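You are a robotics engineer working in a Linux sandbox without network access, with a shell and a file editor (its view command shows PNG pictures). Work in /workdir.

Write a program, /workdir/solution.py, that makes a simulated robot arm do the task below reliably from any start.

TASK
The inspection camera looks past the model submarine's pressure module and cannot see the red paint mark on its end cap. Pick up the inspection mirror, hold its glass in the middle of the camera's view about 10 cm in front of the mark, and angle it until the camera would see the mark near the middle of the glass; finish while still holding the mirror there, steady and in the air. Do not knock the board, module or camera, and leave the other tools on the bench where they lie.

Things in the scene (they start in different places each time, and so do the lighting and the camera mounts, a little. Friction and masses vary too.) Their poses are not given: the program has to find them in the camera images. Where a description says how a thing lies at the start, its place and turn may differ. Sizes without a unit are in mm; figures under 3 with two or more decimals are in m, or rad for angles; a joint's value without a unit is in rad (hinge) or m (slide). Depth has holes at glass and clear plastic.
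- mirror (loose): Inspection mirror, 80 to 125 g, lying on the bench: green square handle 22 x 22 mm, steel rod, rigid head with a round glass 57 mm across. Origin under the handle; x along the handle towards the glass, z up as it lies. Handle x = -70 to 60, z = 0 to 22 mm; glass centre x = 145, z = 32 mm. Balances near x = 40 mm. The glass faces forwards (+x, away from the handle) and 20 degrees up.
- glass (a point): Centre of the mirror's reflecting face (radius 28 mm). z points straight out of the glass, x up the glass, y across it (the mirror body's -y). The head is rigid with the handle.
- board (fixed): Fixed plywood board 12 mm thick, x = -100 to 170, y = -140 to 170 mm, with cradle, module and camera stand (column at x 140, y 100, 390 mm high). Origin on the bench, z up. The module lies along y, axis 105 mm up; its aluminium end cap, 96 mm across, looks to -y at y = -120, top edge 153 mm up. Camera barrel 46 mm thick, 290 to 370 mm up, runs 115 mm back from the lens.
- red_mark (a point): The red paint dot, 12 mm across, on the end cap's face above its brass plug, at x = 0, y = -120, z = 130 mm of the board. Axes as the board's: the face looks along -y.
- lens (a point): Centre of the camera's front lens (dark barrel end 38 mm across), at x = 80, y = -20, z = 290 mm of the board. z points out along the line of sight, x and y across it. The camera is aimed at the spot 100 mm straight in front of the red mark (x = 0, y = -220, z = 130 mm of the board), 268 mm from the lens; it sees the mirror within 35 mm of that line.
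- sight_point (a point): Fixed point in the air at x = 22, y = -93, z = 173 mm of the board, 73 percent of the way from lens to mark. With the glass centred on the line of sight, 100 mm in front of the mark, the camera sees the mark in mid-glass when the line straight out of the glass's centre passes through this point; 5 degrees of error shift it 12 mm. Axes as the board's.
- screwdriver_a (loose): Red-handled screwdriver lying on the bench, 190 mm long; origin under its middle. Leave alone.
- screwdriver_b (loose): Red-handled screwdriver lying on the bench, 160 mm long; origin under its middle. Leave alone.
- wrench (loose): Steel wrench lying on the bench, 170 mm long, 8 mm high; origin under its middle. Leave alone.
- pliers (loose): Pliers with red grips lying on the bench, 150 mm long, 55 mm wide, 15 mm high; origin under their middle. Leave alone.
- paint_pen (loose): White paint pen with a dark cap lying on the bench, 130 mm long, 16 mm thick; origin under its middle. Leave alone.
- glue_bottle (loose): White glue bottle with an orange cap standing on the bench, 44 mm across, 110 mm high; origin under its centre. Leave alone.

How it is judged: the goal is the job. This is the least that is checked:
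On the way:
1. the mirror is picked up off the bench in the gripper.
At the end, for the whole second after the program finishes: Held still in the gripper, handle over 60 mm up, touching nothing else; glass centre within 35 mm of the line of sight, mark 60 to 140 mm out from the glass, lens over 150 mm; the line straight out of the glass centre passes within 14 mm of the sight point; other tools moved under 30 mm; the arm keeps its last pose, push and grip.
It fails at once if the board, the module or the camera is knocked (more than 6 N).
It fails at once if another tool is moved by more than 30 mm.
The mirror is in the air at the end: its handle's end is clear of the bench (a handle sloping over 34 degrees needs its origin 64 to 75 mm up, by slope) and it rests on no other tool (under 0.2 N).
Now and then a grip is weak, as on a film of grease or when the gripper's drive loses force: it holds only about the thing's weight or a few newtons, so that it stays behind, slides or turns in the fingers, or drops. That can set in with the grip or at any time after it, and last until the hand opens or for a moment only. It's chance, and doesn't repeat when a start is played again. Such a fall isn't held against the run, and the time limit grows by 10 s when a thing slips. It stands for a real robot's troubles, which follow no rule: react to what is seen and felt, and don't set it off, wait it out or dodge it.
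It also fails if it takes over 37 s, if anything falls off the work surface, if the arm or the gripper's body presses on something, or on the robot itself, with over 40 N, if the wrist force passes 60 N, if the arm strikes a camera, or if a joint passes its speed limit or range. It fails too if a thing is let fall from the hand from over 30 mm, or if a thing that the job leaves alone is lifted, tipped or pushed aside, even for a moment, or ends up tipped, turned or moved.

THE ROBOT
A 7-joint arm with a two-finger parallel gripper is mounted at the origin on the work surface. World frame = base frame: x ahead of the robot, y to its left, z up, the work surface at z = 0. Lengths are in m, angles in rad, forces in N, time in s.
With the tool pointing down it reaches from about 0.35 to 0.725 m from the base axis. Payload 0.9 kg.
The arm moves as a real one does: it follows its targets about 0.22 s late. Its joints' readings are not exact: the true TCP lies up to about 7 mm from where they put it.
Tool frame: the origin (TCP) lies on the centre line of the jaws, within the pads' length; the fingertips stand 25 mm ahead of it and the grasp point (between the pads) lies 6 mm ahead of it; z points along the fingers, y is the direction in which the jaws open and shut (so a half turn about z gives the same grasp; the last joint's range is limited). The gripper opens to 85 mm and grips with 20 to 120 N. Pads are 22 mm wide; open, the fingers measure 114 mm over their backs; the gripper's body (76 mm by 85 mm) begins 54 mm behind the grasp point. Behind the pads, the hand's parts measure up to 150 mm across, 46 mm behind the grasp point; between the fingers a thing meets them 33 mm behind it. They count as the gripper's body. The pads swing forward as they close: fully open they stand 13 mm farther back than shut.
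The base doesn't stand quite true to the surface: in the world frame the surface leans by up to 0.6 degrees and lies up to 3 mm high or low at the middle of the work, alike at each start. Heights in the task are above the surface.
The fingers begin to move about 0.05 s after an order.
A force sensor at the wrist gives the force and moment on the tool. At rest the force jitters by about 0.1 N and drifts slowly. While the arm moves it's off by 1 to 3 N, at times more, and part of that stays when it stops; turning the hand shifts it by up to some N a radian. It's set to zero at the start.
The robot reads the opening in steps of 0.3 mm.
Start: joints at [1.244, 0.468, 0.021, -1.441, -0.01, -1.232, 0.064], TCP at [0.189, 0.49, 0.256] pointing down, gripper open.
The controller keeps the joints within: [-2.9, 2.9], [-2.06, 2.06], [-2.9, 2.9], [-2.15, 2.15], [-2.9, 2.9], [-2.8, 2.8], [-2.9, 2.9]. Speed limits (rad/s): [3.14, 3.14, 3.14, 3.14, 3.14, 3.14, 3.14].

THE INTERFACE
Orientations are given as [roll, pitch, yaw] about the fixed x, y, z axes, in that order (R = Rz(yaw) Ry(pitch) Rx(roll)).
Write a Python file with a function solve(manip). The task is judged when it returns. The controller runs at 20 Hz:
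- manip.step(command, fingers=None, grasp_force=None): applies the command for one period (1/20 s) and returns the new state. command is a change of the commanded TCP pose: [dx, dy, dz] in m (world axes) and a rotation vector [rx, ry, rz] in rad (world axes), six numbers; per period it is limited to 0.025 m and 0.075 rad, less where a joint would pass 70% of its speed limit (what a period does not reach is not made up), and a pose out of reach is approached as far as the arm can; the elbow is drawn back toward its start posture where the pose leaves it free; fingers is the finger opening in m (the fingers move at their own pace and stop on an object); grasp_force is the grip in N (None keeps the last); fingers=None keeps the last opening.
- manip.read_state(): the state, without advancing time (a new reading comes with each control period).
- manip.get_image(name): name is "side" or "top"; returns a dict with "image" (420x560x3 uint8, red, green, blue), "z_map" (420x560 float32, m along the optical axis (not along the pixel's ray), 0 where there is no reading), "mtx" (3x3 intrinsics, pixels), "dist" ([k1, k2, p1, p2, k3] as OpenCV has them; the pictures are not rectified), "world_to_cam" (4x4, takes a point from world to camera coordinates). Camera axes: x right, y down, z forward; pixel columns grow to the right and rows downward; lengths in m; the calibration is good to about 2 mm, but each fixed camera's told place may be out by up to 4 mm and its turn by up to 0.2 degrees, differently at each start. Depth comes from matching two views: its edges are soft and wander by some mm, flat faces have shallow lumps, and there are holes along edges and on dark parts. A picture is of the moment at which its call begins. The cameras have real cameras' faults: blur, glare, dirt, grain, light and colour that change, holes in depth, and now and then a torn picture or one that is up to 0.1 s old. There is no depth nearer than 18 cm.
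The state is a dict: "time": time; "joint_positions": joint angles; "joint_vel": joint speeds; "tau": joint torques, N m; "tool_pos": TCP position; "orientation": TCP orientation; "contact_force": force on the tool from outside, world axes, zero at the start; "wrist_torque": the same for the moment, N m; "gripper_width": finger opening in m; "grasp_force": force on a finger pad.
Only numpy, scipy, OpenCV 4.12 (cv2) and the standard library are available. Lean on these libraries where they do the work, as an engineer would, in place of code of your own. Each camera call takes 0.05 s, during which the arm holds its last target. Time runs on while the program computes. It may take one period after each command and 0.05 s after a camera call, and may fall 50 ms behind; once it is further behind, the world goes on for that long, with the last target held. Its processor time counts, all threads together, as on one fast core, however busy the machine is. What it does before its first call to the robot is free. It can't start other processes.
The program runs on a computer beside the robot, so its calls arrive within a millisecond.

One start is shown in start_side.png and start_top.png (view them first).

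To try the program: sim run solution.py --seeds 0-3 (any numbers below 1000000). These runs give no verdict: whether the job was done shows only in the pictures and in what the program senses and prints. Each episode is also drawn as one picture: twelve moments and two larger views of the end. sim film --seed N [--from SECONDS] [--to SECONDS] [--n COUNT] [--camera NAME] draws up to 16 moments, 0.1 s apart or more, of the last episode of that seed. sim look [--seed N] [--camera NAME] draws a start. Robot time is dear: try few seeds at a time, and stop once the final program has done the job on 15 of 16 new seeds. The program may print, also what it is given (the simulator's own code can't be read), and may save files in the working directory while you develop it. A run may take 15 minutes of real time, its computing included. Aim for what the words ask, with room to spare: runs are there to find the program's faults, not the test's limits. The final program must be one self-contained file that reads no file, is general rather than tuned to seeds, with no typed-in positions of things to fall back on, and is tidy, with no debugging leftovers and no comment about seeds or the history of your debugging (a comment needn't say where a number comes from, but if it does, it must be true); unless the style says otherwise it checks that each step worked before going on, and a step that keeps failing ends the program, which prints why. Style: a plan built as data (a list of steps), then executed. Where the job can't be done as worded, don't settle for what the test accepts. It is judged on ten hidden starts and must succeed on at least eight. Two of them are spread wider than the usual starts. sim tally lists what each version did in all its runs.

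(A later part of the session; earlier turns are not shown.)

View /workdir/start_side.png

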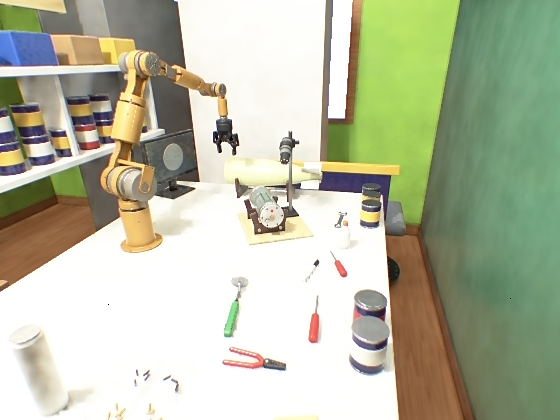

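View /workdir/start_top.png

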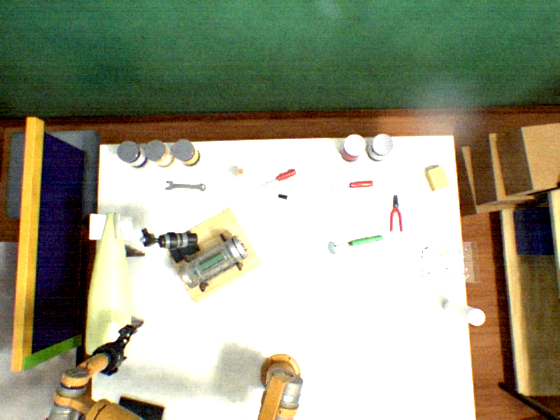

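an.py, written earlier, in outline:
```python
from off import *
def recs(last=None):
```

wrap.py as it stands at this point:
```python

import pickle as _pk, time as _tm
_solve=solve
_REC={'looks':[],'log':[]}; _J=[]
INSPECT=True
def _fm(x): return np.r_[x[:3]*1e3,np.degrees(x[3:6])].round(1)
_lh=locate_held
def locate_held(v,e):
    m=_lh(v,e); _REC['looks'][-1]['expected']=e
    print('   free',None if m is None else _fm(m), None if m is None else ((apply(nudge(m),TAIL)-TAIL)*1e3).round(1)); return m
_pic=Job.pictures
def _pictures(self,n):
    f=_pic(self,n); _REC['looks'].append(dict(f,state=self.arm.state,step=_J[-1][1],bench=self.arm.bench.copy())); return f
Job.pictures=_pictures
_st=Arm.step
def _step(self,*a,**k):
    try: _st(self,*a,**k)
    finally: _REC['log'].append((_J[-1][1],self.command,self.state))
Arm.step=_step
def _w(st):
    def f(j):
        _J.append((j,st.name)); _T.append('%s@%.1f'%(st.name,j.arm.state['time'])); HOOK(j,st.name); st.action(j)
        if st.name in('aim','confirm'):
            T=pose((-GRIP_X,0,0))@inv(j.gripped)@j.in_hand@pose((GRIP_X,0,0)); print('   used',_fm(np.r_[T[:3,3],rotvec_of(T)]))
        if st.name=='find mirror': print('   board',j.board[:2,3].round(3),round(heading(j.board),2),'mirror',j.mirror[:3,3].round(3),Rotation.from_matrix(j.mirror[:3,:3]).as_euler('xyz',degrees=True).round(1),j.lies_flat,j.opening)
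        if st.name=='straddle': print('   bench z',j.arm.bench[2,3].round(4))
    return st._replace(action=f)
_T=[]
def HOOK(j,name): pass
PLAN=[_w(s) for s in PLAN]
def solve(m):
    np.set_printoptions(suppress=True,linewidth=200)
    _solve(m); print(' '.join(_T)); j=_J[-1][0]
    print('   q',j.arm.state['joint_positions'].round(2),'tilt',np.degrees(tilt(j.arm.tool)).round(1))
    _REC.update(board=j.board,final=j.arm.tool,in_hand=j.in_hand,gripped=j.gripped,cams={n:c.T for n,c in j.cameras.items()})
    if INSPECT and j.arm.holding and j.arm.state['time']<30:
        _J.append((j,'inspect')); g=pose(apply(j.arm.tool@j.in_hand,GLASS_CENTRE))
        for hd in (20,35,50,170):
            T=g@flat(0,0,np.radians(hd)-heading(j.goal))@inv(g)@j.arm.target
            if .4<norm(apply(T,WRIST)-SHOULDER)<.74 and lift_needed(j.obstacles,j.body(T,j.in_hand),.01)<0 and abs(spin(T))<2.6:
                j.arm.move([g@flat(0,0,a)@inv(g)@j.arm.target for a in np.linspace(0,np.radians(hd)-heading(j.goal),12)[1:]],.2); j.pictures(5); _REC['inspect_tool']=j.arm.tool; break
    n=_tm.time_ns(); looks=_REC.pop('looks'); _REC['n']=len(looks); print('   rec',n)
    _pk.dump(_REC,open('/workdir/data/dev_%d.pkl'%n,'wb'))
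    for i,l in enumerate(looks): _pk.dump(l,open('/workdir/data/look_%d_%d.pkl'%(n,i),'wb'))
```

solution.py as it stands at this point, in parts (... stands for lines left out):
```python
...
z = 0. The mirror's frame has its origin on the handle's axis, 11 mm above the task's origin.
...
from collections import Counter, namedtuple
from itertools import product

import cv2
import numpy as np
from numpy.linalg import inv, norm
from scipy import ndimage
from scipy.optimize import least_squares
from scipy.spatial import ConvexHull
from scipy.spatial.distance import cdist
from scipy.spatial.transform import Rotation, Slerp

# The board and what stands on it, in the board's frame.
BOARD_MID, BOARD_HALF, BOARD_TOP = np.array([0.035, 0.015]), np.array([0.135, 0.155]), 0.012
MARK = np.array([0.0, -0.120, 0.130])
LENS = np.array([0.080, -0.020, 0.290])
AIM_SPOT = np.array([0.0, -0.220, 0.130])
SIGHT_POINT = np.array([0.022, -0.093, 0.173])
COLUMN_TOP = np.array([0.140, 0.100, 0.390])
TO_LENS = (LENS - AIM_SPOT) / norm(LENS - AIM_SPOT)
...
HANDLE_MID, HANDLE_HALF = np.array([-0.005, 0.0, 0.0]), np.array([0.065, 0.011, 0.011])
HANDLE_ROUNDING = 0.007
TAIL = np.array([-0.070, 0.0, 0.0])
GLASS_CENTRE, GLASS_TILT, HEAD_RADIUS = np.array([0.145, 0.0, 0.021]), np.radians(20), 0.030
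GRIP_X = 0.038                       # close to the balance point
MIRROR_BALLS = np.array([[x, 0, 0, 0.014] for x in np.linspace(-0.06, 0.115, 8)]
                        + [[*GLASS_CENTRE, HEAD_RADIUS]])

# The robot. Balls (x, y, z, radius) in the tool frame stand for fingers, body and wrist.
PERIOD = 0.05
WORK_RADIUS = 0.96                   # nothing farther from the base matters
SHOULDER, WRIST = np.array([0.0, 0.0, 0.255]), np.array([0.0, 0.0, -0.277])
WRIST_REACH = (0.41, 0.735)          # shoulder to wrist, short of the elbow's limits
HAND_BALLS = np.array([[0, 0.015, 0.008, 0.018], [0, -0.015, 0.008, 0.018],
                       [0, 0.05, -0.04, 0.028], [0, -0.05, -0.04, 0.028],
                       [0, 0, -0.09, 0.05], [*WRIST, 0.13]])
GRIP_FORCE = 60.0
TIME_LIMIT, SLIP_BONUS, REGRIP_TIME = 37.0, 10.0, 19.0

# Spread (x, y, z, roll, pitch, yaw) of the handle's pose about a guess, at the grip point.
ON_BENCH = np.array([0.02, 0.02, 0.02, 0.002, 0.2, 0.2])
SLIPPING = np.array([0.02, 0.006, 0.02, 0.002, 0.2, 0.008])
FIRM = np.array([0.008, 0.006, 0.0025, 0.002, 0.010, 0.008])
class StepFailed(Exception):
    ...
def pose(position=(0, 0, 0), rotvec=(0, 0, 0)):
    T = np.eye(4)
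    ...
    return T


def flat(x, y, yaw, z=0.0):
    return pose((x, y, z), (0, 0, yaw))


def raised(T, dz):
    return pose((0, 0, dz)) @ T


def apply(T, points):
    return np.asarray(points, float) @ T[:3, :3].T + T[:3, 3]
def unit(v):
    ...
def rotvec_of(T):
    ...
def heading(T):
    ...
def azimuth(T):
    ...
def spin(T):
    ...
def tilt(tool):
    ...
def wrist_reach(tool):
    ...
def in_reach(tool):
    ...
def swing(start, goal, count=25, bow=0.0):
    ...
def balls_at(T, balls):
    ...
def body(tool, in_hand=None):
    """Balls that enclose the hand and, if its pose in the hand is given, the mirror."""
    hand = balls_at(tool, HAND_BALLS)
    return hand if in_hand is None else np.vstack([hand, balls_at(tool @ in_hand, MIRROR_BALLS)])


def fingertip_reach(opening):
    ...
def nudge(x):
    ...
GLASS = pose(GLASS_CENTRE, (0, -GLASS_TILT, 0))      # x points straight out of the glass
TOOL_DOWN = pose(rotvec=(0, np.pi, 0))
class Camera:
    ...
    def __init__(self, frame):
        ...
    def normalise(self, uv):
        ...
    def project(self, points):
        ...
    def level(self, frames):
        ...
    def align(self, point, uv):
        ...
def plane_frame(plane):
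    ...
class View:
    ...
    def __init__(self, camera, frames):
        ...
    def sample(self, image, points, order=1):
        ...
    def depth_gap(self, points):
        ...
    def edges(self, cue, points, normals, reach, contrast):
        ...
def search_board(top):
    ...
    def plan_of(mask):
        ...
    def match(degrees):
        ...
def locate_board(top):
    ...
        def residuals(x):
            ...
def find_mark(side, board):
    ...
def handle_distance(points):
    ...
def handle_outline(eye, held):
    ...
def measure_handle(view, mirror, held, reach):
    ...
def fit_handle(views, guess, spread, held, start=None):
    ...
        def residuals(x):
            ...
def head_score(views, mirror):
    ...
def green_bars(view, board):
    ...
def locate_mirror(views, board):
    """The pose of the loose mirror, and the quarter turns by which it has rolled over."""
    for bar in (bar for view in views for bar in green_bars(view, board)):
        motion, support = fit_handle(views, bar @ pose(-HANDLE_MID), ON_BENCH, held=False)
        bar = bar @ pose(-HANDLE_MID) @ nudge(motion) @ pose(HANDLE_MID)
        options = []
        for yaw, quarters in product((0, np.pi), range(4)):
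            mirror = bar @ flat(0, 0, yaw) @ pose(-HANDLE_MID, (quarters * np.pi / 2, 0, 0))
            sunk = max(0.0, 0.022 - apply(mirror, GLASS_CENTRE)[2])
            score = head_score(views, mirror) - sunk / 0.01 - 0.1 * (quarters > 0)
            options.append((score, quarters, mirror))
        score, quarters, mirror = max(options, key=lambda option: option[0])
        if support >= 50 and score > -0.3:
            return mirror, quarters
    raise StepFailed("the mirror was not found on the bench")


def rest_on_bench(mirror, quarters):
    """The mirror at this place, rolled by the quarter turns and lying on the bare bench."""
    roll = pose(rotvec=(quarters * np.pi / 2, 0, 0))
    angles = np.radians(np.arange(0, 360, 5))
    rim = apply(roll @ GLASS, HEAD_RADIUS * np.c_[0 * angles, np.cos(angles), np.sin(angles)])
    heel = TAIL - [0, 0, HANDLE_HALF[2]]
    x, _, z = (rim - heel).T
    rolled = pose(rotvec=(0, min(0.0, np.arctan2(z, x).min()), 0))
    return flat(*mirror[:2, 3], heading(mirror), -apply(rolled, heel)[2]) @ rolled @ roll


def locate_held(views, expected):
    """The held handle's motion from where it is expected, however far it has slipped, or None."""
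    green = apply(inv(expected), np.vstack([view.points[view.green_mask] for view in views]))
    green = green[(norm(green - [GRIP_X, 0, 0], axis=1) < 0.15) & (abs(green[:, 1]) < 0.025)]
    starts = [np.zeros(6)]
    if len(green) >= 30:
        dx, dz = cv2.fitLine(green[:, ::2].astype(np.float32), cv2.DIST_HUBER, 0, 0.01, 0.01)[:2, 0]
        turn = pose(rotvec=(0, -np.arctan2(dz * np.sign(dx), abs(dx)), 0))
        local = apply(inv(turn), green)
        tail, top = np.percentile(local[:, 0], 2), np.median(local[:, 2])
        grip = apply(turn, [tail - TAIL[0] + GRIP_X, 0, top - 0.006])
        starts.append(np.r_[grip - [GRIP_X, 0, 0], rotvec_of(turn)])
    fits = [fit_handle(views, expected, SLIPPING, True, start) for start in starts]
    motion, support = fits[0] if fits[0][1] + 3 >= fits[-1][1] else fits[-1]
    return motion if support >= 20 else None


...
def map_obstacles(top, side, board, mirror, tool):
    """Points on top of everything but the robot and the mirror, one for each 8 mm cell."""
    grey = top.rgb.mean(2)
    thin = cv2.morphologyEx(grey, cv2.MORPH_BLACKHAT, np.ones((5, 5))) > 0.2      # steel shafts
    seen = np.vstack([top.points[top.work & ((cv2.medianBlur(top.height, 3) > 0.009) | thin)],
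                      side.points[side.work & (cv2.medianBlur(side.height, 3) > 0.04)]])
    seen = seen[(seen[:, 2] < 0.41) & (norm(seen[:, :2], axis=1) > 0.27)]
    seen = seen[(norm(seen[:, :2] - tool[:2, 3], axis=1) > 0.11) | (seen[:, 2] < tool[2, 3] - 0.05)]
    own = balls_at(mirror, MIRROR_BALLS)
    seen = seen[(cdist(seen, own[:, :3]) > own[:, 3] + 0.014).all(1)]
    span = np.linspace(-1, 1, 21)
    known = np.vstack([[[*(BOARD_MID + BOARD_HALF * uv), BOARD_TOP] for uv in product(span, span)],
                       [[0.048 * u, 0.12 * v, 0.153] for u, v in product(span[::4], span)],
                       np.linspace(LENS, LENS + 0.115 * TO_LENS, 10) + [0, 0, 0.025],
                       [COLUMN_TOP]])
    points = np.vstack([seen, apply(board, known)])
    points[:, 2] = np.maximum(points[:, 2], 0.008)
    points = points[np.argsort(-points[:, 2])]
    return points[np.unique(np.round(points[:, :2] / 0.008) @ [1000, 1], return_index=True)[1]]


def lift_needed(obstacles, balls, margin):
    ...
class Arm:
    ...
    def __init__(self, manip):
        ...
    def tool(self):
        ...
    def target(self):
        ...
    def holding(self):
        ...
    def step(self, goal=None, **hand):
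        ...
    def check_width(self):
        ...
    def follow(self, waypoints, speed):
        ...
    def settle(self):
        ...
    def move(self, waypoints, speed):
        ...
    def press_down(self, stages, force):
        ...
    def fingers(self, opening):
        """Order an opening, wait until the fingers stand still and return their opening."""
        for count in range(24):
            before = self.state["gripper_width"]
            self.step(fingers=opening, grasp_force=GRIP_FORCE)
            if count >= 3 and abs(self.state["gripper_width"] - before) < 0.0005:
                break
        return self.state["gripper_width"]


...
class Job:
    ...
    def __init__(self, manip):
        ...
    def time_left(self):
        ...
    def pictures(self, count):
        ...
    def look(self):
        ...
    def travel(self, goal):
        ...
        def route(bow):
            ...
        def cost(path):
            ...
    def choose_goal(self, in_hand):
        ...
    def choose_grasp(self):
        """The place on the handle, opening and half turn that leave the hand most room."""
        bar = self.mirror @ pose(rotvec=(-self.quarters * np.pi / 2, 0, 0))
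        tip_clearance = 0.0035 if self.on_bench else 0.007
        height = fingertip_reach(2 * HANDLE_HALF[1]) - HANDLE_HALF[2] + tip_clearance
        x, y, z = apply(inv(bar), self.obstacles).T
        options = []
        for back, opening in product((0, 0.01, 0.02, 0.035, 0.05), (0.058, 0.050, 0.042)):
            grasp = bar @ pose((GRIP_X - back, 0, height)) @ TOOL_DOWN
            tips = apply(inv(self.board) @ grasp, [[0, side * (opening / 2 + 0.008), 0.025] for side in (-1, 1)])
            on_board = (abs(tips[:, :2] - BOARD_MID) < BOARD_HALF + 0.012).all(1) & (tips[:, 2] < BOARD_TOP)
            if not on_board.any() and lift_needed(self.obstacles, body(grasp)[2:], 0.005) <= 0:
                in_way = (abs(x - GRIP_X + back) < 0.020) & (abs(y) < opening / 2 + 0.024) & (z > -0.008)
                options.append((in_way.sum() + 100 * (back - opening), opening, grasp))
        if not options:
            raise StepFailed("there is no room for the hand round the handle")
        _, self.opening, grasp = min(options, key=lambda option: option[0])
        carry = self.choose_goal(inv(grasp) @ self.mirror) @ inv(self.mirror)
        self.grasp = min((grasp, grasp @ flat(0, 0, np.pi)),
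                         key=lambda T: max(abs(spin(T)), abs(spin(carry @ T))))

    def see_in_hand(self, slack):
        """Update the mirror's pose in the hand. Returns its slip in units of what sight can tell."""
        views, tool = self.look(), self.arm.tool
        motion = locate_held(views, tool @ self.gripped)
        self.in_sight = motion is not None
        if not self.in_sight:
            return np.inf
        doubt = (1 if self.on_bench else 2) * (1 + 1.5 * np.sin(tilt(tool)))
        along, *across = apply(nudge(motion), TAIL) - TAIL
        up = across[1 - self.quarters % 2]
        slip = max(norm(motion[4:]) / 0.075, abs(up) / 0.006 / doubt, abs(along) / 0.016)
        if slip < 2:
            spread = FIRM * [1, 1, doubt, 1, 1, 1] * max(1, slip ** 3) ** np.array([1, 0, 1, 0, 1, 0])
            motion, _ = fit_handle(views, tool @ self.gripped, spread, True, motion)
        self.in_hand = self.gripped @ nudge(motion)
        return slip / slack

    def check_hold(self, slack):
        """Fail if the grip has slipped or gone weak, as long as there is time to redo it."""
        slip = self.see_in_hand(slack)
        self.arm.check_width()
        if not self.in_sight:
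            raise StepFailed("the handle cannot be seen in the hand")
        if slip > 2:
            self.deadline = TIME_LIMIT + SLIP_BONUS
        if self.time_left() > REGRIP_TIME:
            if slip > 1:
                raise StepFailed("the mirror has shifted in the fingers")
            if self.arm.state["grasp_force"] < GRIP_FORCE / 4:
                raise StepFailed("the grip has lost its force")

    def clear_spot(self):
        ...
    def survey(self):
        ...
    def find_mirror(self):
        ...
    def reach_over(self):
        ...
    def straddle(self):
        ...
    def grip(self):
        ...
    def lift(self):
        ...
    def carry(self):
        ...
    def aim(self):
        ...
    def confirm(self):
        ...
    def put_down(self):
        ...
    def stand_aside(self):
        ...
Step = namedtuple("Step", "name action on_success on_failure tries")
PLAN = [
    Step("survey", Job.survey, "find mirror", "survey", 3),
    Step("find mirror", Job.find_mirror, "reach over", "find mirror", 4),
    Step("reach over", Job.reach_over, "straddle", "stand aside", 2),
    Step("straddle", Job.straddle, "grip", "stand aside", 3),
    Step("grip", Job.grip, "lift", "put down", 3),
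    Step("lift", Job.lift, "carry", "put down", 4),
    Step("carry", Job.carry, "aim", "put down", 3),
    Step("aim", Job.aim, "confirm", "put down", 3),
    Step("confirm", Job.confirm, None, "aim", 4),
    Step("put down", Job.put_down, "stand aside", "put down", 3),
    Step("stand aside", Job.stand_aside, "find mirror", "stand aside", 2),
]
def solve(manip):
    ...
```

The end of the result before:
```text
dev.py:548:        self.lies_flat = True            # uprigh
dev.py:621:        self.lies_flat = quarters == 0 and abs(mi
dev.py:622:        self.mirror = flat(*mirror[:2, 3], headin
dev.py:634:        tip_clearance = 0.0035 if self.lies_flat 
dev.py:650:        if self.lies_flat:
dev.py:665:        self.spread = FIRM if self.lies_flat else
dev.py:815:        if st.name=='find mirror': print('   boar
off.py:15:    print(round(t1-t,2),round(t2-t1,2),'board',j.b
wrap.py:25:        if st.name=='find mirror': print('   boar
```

```bash
cd /workdir; cat > e3.py <<'E'
exec(open('ed.py').read())
between("    def see_in_hand","    def check_hold",'''    def see_in_hand(self):
        """Update the mirror's pose in the hand. Returns its slip; up to 1 is the cameras' own error."""
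        views, tool = self.look(), self.arm.tool
        bar = self.gripped @ rolled(-self.quarters)
        motion = locate_held(views, tool @ bar)
        self.in_sight = motion is not None
        if not self.in_sight:
            raise StepFailed("the handle cannot be seen in the hand")
        doubt = (1 if self.on_bench else 2) * (1 + 1.5 * np.sin(tilt(tool)))
        along, _, up = apply(nudge(motion), TAIL) - TAIL
        slip = max(abs(motion[4]) / 0.075, abs(up) / (0.006 * doubt), abs(along) / 0.016)
        loose = np.clip(slip - 1, 0, 1) ** 2
        spread = (1 - loose) * FIRM * [1, 1, doubt, 1, 1, 1] + loose * SLIPPING
        motion, _ = fit_handle(views, tool @ bar, spread, held=True, start=motion)
        self.in_hand = bar @ nudge(motion) @ rolled(self.quarters)
        return slip

''')
rep('''        slip = self.see_in_hand(slack)
        self.arm.check_width()
        if not self.in_sight:
            raise StepFailed("the handle cannot be seen in the hand")
''','''        slip = self.see_in_hand() / slack
        self.arm.check_width()
''')
rep('''def raised(''','''def rolled(quarters):
    return pose(rotvec=(quarters * np.pi / 2, 0, 0))


def raised(''')
rep("self.mirror @ pose(rotvec=(-self.quarters * np.pi / 2, 0, 0))","self.mirror @ rolled(-self.quarters)")
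rep("pose(-HANDLE_MID, (quarters * np.pi / 2, 0, 0))","pose(-HANDLE_MID) @ rolled(quarters)")
between("    roll = pose(rotvec=(quarters","def locate_held",'''    angles = np.radians(np.arange(0, 360, 5))
    rim = apply(rolled(quarters) @ GLASS, HEAD_RADIUS * np.c_[0 * angles, np.cos(angles), np.sin(angles)])
    heel = TAIL - [0, 0, HANDLE_HALF[2]]
    x, _, z = (rim - heel).T
    pitched = pose(rotvec=(0, min(0.0, np.arctan2(z, x).min()), 0))
    return flat(*mirror[:2, 3], heading(mirror), -apply(pitched, heel)[2]) @ pitched @ rolled(quarters)


''')
between("# The robot. Balls","PERIOD","# The robot. Balls (x, y, z, radius) in the tool frame stand for its parts.\n")
between("HAND_BALLS =","GRIP_FORCE","""FINGER_BALLS = np.array([[0, 0.015, 0.008, 0.018], [0, -0.015, 0.008, 0.018]])
HAND_BALLS = np.array([[0, 0.05, -0.04, 0.028], [0, -0.05, -0.04, 0.028],
                       [0, 0, -0.09, 0.05], [*WRIST, 0.13]])
""")
rep("hand = balls_at(tool, HAND_BALLS)","hand = balls_at(tool, np.vstack([FINGER_BALLS, HAND_BALLS]))")
rep("body(grasp)[2:]","balls_at(grasp, HAND_BALLS)")
rep("from scipy.spatial import ConvexHull","from scipy.spatial import ConvexHull, KDTree")
rep("    own = balls_at(mirror, MIRROR_BALLS)\n","    seen = seen[KDTree(seen).query(seen, k=[6])[0][:, 0] < 0.02]                  # stray readings\n    own = balls_at(mirror, MIRROR_BALLS)\n")
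open('solution.py','w').write(s)
E
python3 e3.py; sed -i 's/j.lies_flat/j.on_bench,j.quarters/' off.py wrap.py; sed -i 's/^INSPECT=True/INSPECT=False/' wrap.py; OMP_NUM_THREADS=1 python3 off.py | head -12 | grep board
cat > t3.py <<'E'
from an import *
r=next(recs());j=Job(Fake(r['looks'][0]));j.survey();j.find_mirror()
for q in range(4):
    M=rest_on_bench(j.mirror,q);print(q,np.degrees(M[2,0]).round(1),M[2,3].round(4),apply(M,GLASS_CENTRE).round(3))
    j.quarters=q;j.mirror=M
    try:
        t=time.time();j.choose_grasp();H=inv(j.grasp)@M;g=j.choose_goal(H);print('  tilt',np.degrees(tilt(j.grasp)).round(1),np.degrees(tilt(g@inv(H))).round(1),apply(g,TAIL).round(3),(inv(j.board)@g@GLASS)[:3,3].round(3),round(time.time()-t,2))
    except StepFailed as e: print(e)
j.quarters=0;j.mirror=j.home;j.choose_grasp();H=inv(j.grasp)@j.mirror;j.obstacles=np.array([[0,1,.01]])
for x,y,a in[(.58,.1,.9),(.6,.3,.9),(.35,.15,0),(.33,.2,-.2),(.62,.05,.6)]:
    j.board=flat(x,y,a)
    try: g=j.choose_goal(H);print(x,y,a,np.degrees(tilt(g@inv(H))).round(1),(g@inv(H))[:3,3].round(3))
    except StepFailed as e: print(e)
E
python3 t3.py
cat > hookA.py <<'E'

_once=set()
def HOOK(j,name):
    # dev fault injection: let go at the aim pose, once, rolled by a seed-dependent amount
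    if name=='aim' and 'd' not in _once:
        _once.add('d'); k=int(j.board[0,3]*1e2)%3
        if k:
            T=j.arm.target; j.arm.move([T@pose(rotvec=(0.75*(1 if k==1 else -1),0,0))],.2)
        j.arm.least_width=None; j.arm.fingers(.05); j.arm.settle(); j.arm.fingers(0.); j.arm.least_width=.016; print('   INJECTED drop',k)
E
cat solution.py wrap.py hookA.py > dev.py; sim run dev.py --seeds 9-11
```

```text
0.47 0.21 board [0.3814 0.2394] 0.2915 mirror [ 0.4586 -0.3447] 1.295 True 0 0.058 [0.038  0.     0.0171] -1.26 2818
0.47 0.2 board [0.4456 0.1987] 0.5399 mirror [ 0.5046 -0.3671] 1.469 True 0 0.058 [0.038  0.     0.0171] -1.1 2840
0.44 0.21 board [0.5222 0.2434] 0.7214 mirror [ 0.4628 -0.397 ] 1.906 True 0 0.058 [0.038  0.     0.0171] -0.56 2958
0.43 0.2 board [0.393  0.2514] 0.2511 mirror [ 0.5622 -0.2855] 2.434 True 0 0.058 [ 0.038  -0.      0.0171] -0.25 2765
0.44 0.19 board [0.5374 0.1392] 0.3891 mirror [ 0.3622 -0.2525] 1.278 True 0 0.058 [0.038  0.     0.0171] -1.34 2868
0.43 0.2 board [0.5385 0.1053] 0.2906 mirror [ 0.5043 -0.3688] 1.506 True 0 0.058 [0.038  0.     0.0171] -1.06 2848
0 0.0 0.011 [ 0.404 -0.114  0.032]
  tilt 0.0 1.6 [ 0.667 -0.275  0.115] [ 0.   -0.22  0.13] 0.02
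1 5.0 0.0171 [ 0.424 -0.12   0.03 ]
  tilt 5.1 18.4 [ 0.716 -0.247  0.064] [-0.   -0.22  0.13] 0.02
2 10.5 0.0236 [ 0.404 -0.112  0.03 ]
  tilt 10.6 50.3 [ 0.694 -0.23   0.035] [ 0.004 -0.211  0.137] 0.02
3 5.0 0.0171 [ 0.384 -0.108  0.03 ]
  tilt 5.1 18.4 [ 0.611 -0.27   0.064] [ 0.   -0.22  0.13] 0.02
0.58 0.1 0.9 33.0 [ 0.808 -0.128  0.123]
0.6 0.3 0.9 28.3 [0.83  0.073 0.125]
0.35 0.15 0 5.0 [ 0.335 -0.176  0.129]
0.33 0.2 -0.2 23.6 [ 0.261 -0.12   0.126]
0.62 0.05 0.6 23.6 [ 0.776 -0.234  0.126]
seed 9: ran (32.4 s, 2.05 s of it while the program computed)
  peaks (forces smoothed over 0.04 s; joint_speed as a share of its limit): {'wrist_N': 20.19, 'joint_speed': 0.58}
  printed:
       board [0.408 0.214] 0.63 mirror [ 0.487 -0.32   0.011] [  0.    0.  157.7] True 0 0.058
       bench z -0.0054
       free [ 0.6 -1.3 -0.7  0.  -0.4  0.1] [ 0.6 -1.4 -1.5]
       INJECTED drop 1
       free [  7.4  -1.5 -21.1   0.    8.9  -0. ] [ 8.7 -1.5 -4.5]
    16.2 s, aim failed: the handle slipped out of the fingers
       board [0.408 0.214] 0.63 mirror [ 0.634 -0.084  0.011] [  0.    0.  111.7] True 0 0.058
       bench z -0.0062
       free [-1.4 -4.6 -2.   0.   1.4 -0.4] [-1.4 -3.9  0.5]
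       free [-1.  -3.8  1.3 -0.  -1.1  0. ] [-0.9 -3.8 -0.9]
       used [-0.8 -4.  -0.1 -0.  -0.1 -0. ]
       free [-1.7 -3.4  2.3 -0.  -1.2 -0. ] [-1.7 -3.3 -0. ]
    glass 100 mm from the mark, 1.1 mm off the line of sight, aimed 1.0 mm from the sight point, handle moved 0.9 mm between looks
       used [-1.4 -3.6  0.4  0.  -0.1 -0.1]
    Done at 30.8 s.
    survey@0.0 find mirror@0.5 reach over@1.4 straddle@4.6 grip@8.3 lift@8.7 carry@10.4 aim@12.9 put down@16.2 stand aside@17.1 find mirror@19.2 reach over@19.6 straddle@22.1 grip@25.3 lift@25.7 carry@27.4 aim@29.1 confirm@30.4
       q [-0.06  0.71  0.04 -1.44 -0.06 -0.98  1.11] tilt 1.8
       rec 1799223274715910126
seed 10: stopped at 37.00 s: out of time (37.0 s, 1.58 s of it while the program computed)
  peaks (forces smoothed over 0.04 s; joint_speed as a share of its limit): {'wrist_N': 19.96, 'joint_speed': 0.58}
  printed:
       board [0.44  0.073] 0.32 mirror [ 0.537 -0.245  0.011] [  0.    0.  150.7] True 0 0.058
       bench z -0.0056
       free [ 0.7  1.7  3.6  0.  -1.5 -0.1] [0.7 2.  0.8]
       INJECTED drop 1
       free [ 0.3  0.2  1.1 -0.  13.3 -0. ] [ 3.2  0.2 26. ]
    15.9 s, aim failed: the handle slipped out of the fingers
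       board [0.44  0.073] 0.32 mirror [ 0.543 -0.282  0.011] [ 0.   0.  90.6] True 0 0.058
       bench z -0.0058
    25.2 s, grip failed: the fingers closed to 27 mm, not on the handle
       board [0.44  0.073] 0.32 mirror [ 0.543 -0.283  0.011] [ 0.   0.  90.1] True 0 0.058
       bench z -0.0058
    34.2 s, grip failed: the fingers closed to 27 mm, not on the handle
seed 11: ran (29.3 s, 2.1 s of it while the program computed)
  peaks (forces smoothed over 0.04 s; joint_speed as a share of its limit): {'wrist_N': 23.46, 'joint_speed': 0.25}
  printed:
       board [0.429 0.273] 0.26 mirror [ 0.445 -0.151  0.011] [ 0.   0.  81.5] True 0 0.058
       bench z -0.0054
       free [ 0.6  3.6  1.2  0.  -0.8 -0. ] [ 0.6  3.6 -0.4]
       INJECTED drop 0
       free [   2.    15.1 -101.9   -0.    -2.     0.6] [   2.1   13.9 -105.8]
    14.2 s, aim failed: the handle slipped out of the fingers
       board [0.429 0.273] 0.26 mirror [ 0.487 -0.088  0.011] [ 0.   0.  96.8] True 0 0.058
       bench z -0.0055
       free [ 0.1  3.9  7.1  0.  -4.9 -0.2] [ 0.5  4.3 -2.2]
       free [-0.7  4.3  5.   0.  -2.8 -0.2] [-0.6  4.6 -0.3]
       used [-0.5  4.7  1.6 -0.  -0.2 -0. ]
       free [-0.3  4.   5.3 -0.  -2.6 -0. ] [-0.2  4.1  0.3]
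    glass 99 mm from the mark, 0.4 mm off the line of sight, aimed 0.4 mm from the sight point, handle moved 0.9 mm between looks
       used [ 0.1  4.4  1.8 -0.  -0.2  0.1]
    Done at 27.7 s.
    survey@0.0 find mirror@0.5 reach over@1.4 straddle@5.1 grip@8.6 lift@9.0 carry@11.1 aim@12.7 put down@14.2 stand aside@15.2 find mirror@17.1 reach over@17.5 straddle@19.5 grip@22.6 lift@23.0 carry@24.7 aim@25.9 confirm@27.3
       q [ 0.03  0.58 -0.05 -1.7  -0.01 -0.85  1.46] tilt 1.9
       rec 1799223271360271126
seed 9 drawn, picture: /workdir/pics/film_19_9.png
seed 10 drawn, picture: /workdir/pics/film_19_10.png
seed 11 drawn, picture: /workdir/pics/film_19_11.png
3 run
```

```bash
cd /workdir; sim film --seed 10 --from 16 --to 27 --n 6 --camera side; cat > t4.py <<'E'
from an import *
rows=[]
for r in recs(int(sys.argv[1])):
    j=Job(Fake(r['looks'][0]));j.survey()
    for l in r['looks'][2:]:
        if l['step']!='find mirror': continue
        V=views(j,l);M,q=locate_mirror(V,j.board);print(r['id'],q,np.degrees(M[2,0]).round(1),M[:3,3].round(4))
        print('  ',[(a,round(float(head_score(V,M@rolled(-q+a/90))),2)) for a in range(-120,121,15)])
        row=[]
        for v in V:
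            u,w=v.camera.project(apply(M,[.04,0,0])).astype(int)-45
            im=cv2.resize(np.clip(v.rgb[w:w+90,u:u+90,::-1]*220,0,255).astype(np.uint8),None,fx=7,fy=7,interpolation=cv2.INTER_CUBIC)
            a=np.linspace(0,6.28,40)
            for pts in(apply(M,handle_outline(apply(inv(M),v.camera.T[:3,3]),False)[0]),apply(M@GLASS,np.c_[0*a,.0295*np.cos(a),.0295*np.sin(a)])):
                for p in (v.camera.project(pts)-[u,w]+.5)*7: cv2.circle(im,tuple(p.astype(int)),1,(0,0,255),-1)
            row.append(im)
        rows.append(np.hstack(row))
cv2.imwrite('pics/zt.png',np.vstack(rows))
E
python3 t4.py 2; ls -t pics | head -3
```

View /workdir/pics/zt.png

View /workdir/pics/film_19_10.png

```text
picture: /workdir/pics/part_0_10.png
1799223271360271126 0 -1.0 [ 0.4875 -0.0883  0.0088]
   [(-120, 0.02), (-105, 0.0), (-90, 0.09), (-75, 0.2), (-60, 0.29), (-45, 0.46), (-30, 0.64), (-15, 0.76), (0, 0.8), (15, 0.72), (30, 0.59), (45, 0.39), (60, 0.19), (75, 0.03), (90, -0.04), (105, -0.08), (120, -0.09)]
1799223274715910126 0 -2.2 [ 0.6335 -0.0838  0.0077]
   [(-120, -0.27), (-105, -0.25), (-90, -0.19), (-75, -0.03), (-60, 0.12), (-45, 0.32), (-30, 0.49), (-15, 0.64), (0, 0.78), (15, 0.7), (30, 0.44), (45, 0.33), (60, 0.09), (75, -0.12), (90, -0.12), (105, -0.18), (120, -0.24)]
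zt.png
part_0_10.png
film_19_11.png
```

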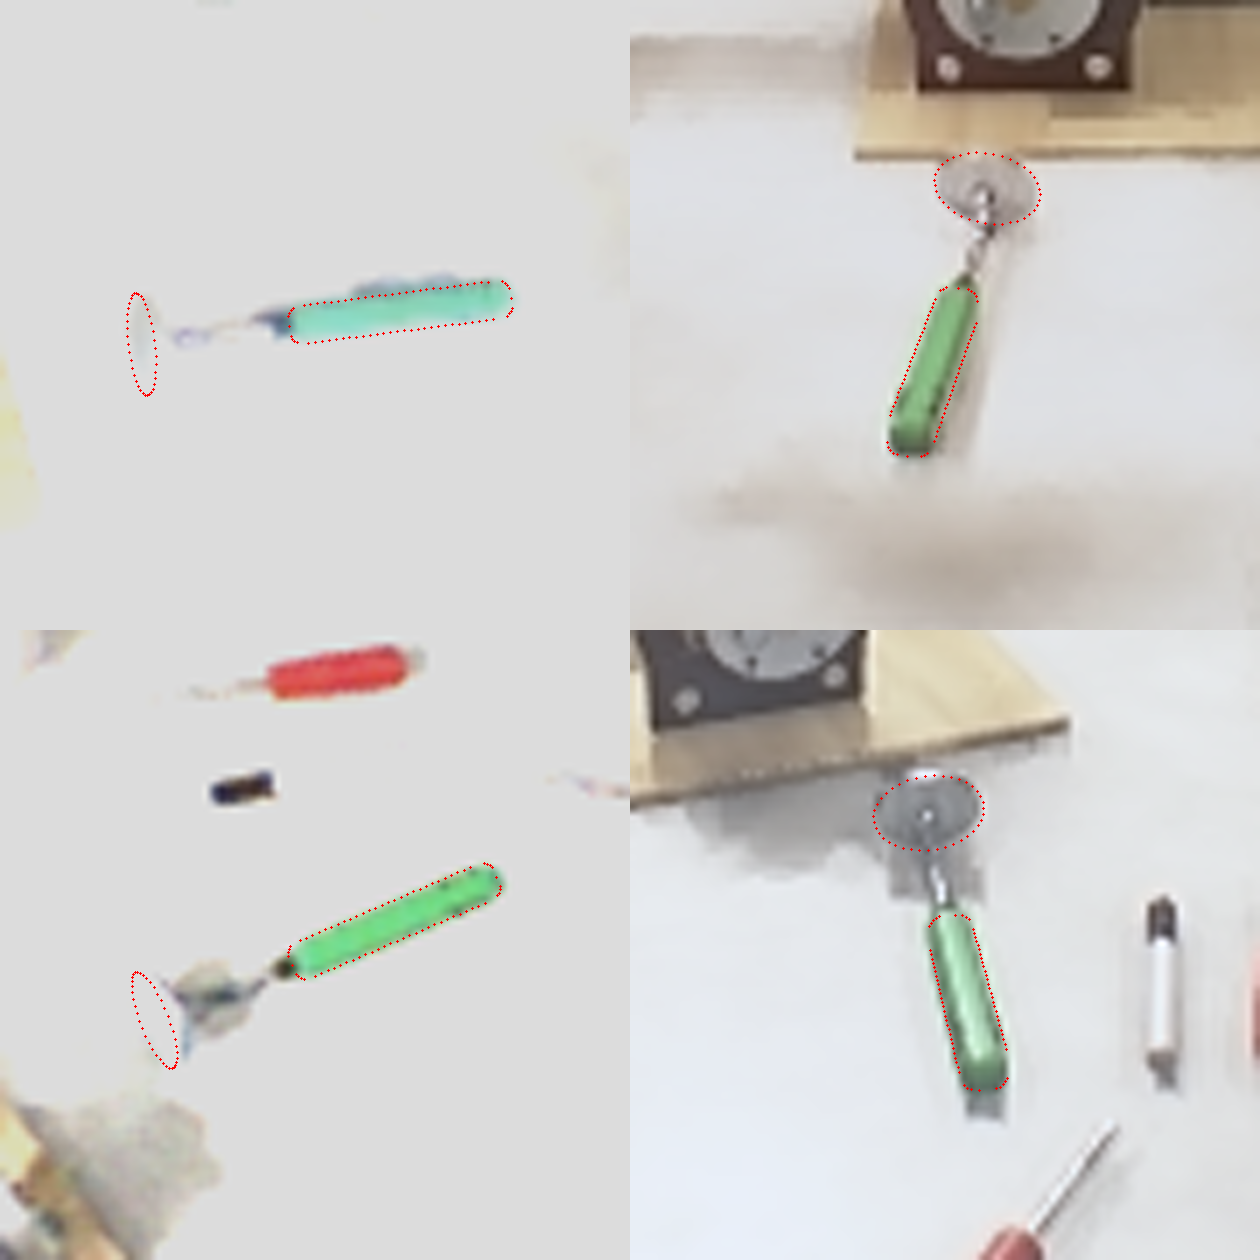

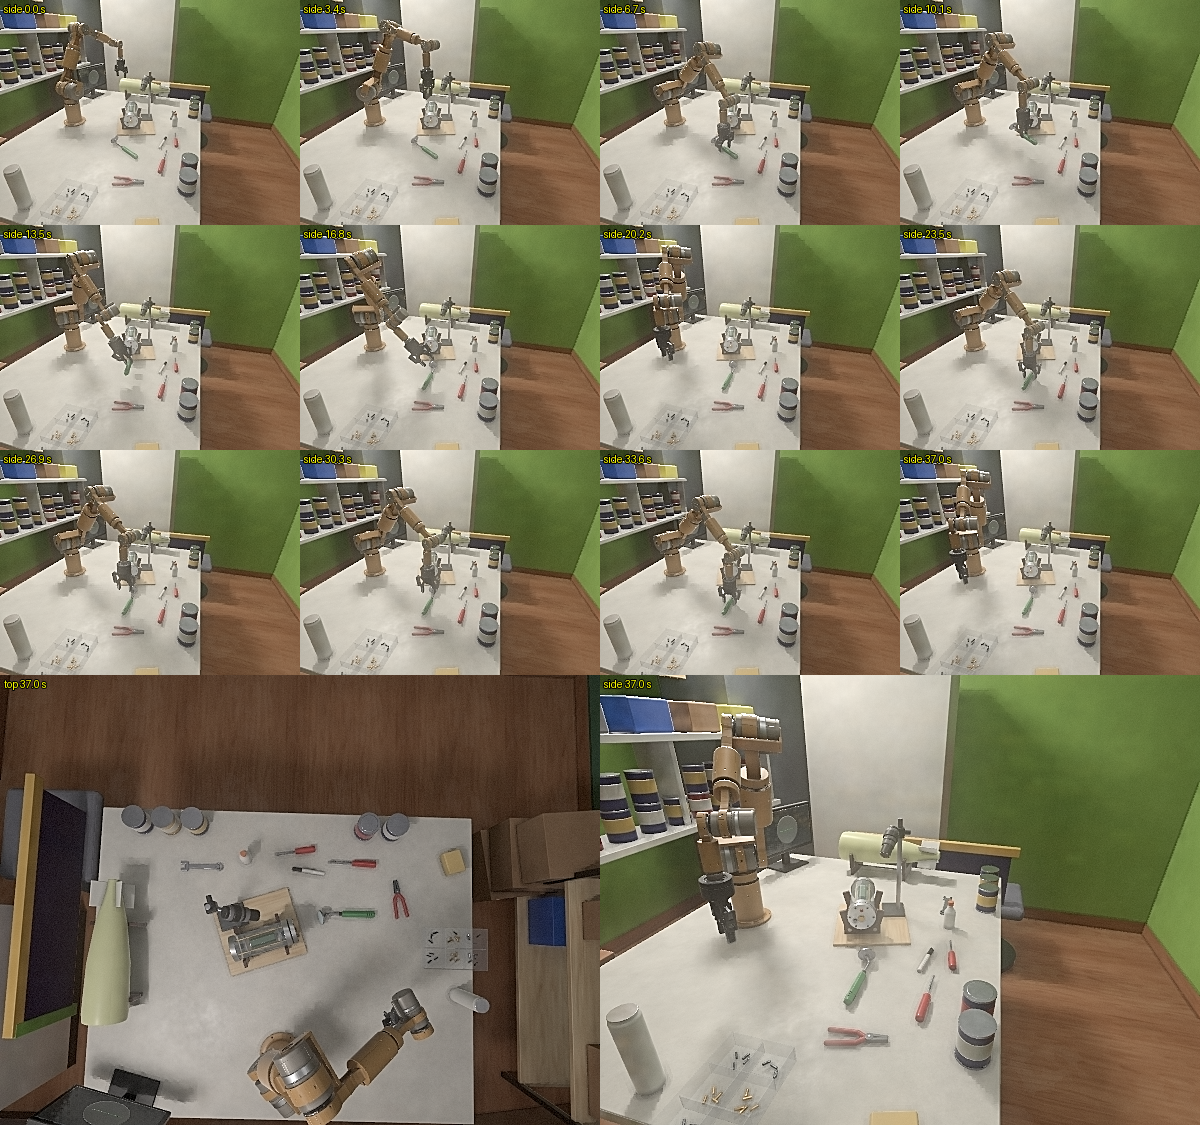

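```bash
cd /workdir; python3 -c "
import cv2,numpy as np
a=cv2.imread('pics/film_19_10.png');print(a.shape)
cv2.imwrite('pics/zt.png',np.hstack([cv2.resize(x,None,fx=8,fy=8,interpolation=cv2.INTER_CUBIC) for x in(a[870:960,300:400],a[930:1020,810:910])]))"
```

View /workdir/pics/zt.png

```text
(1125, 1200, 3)
```

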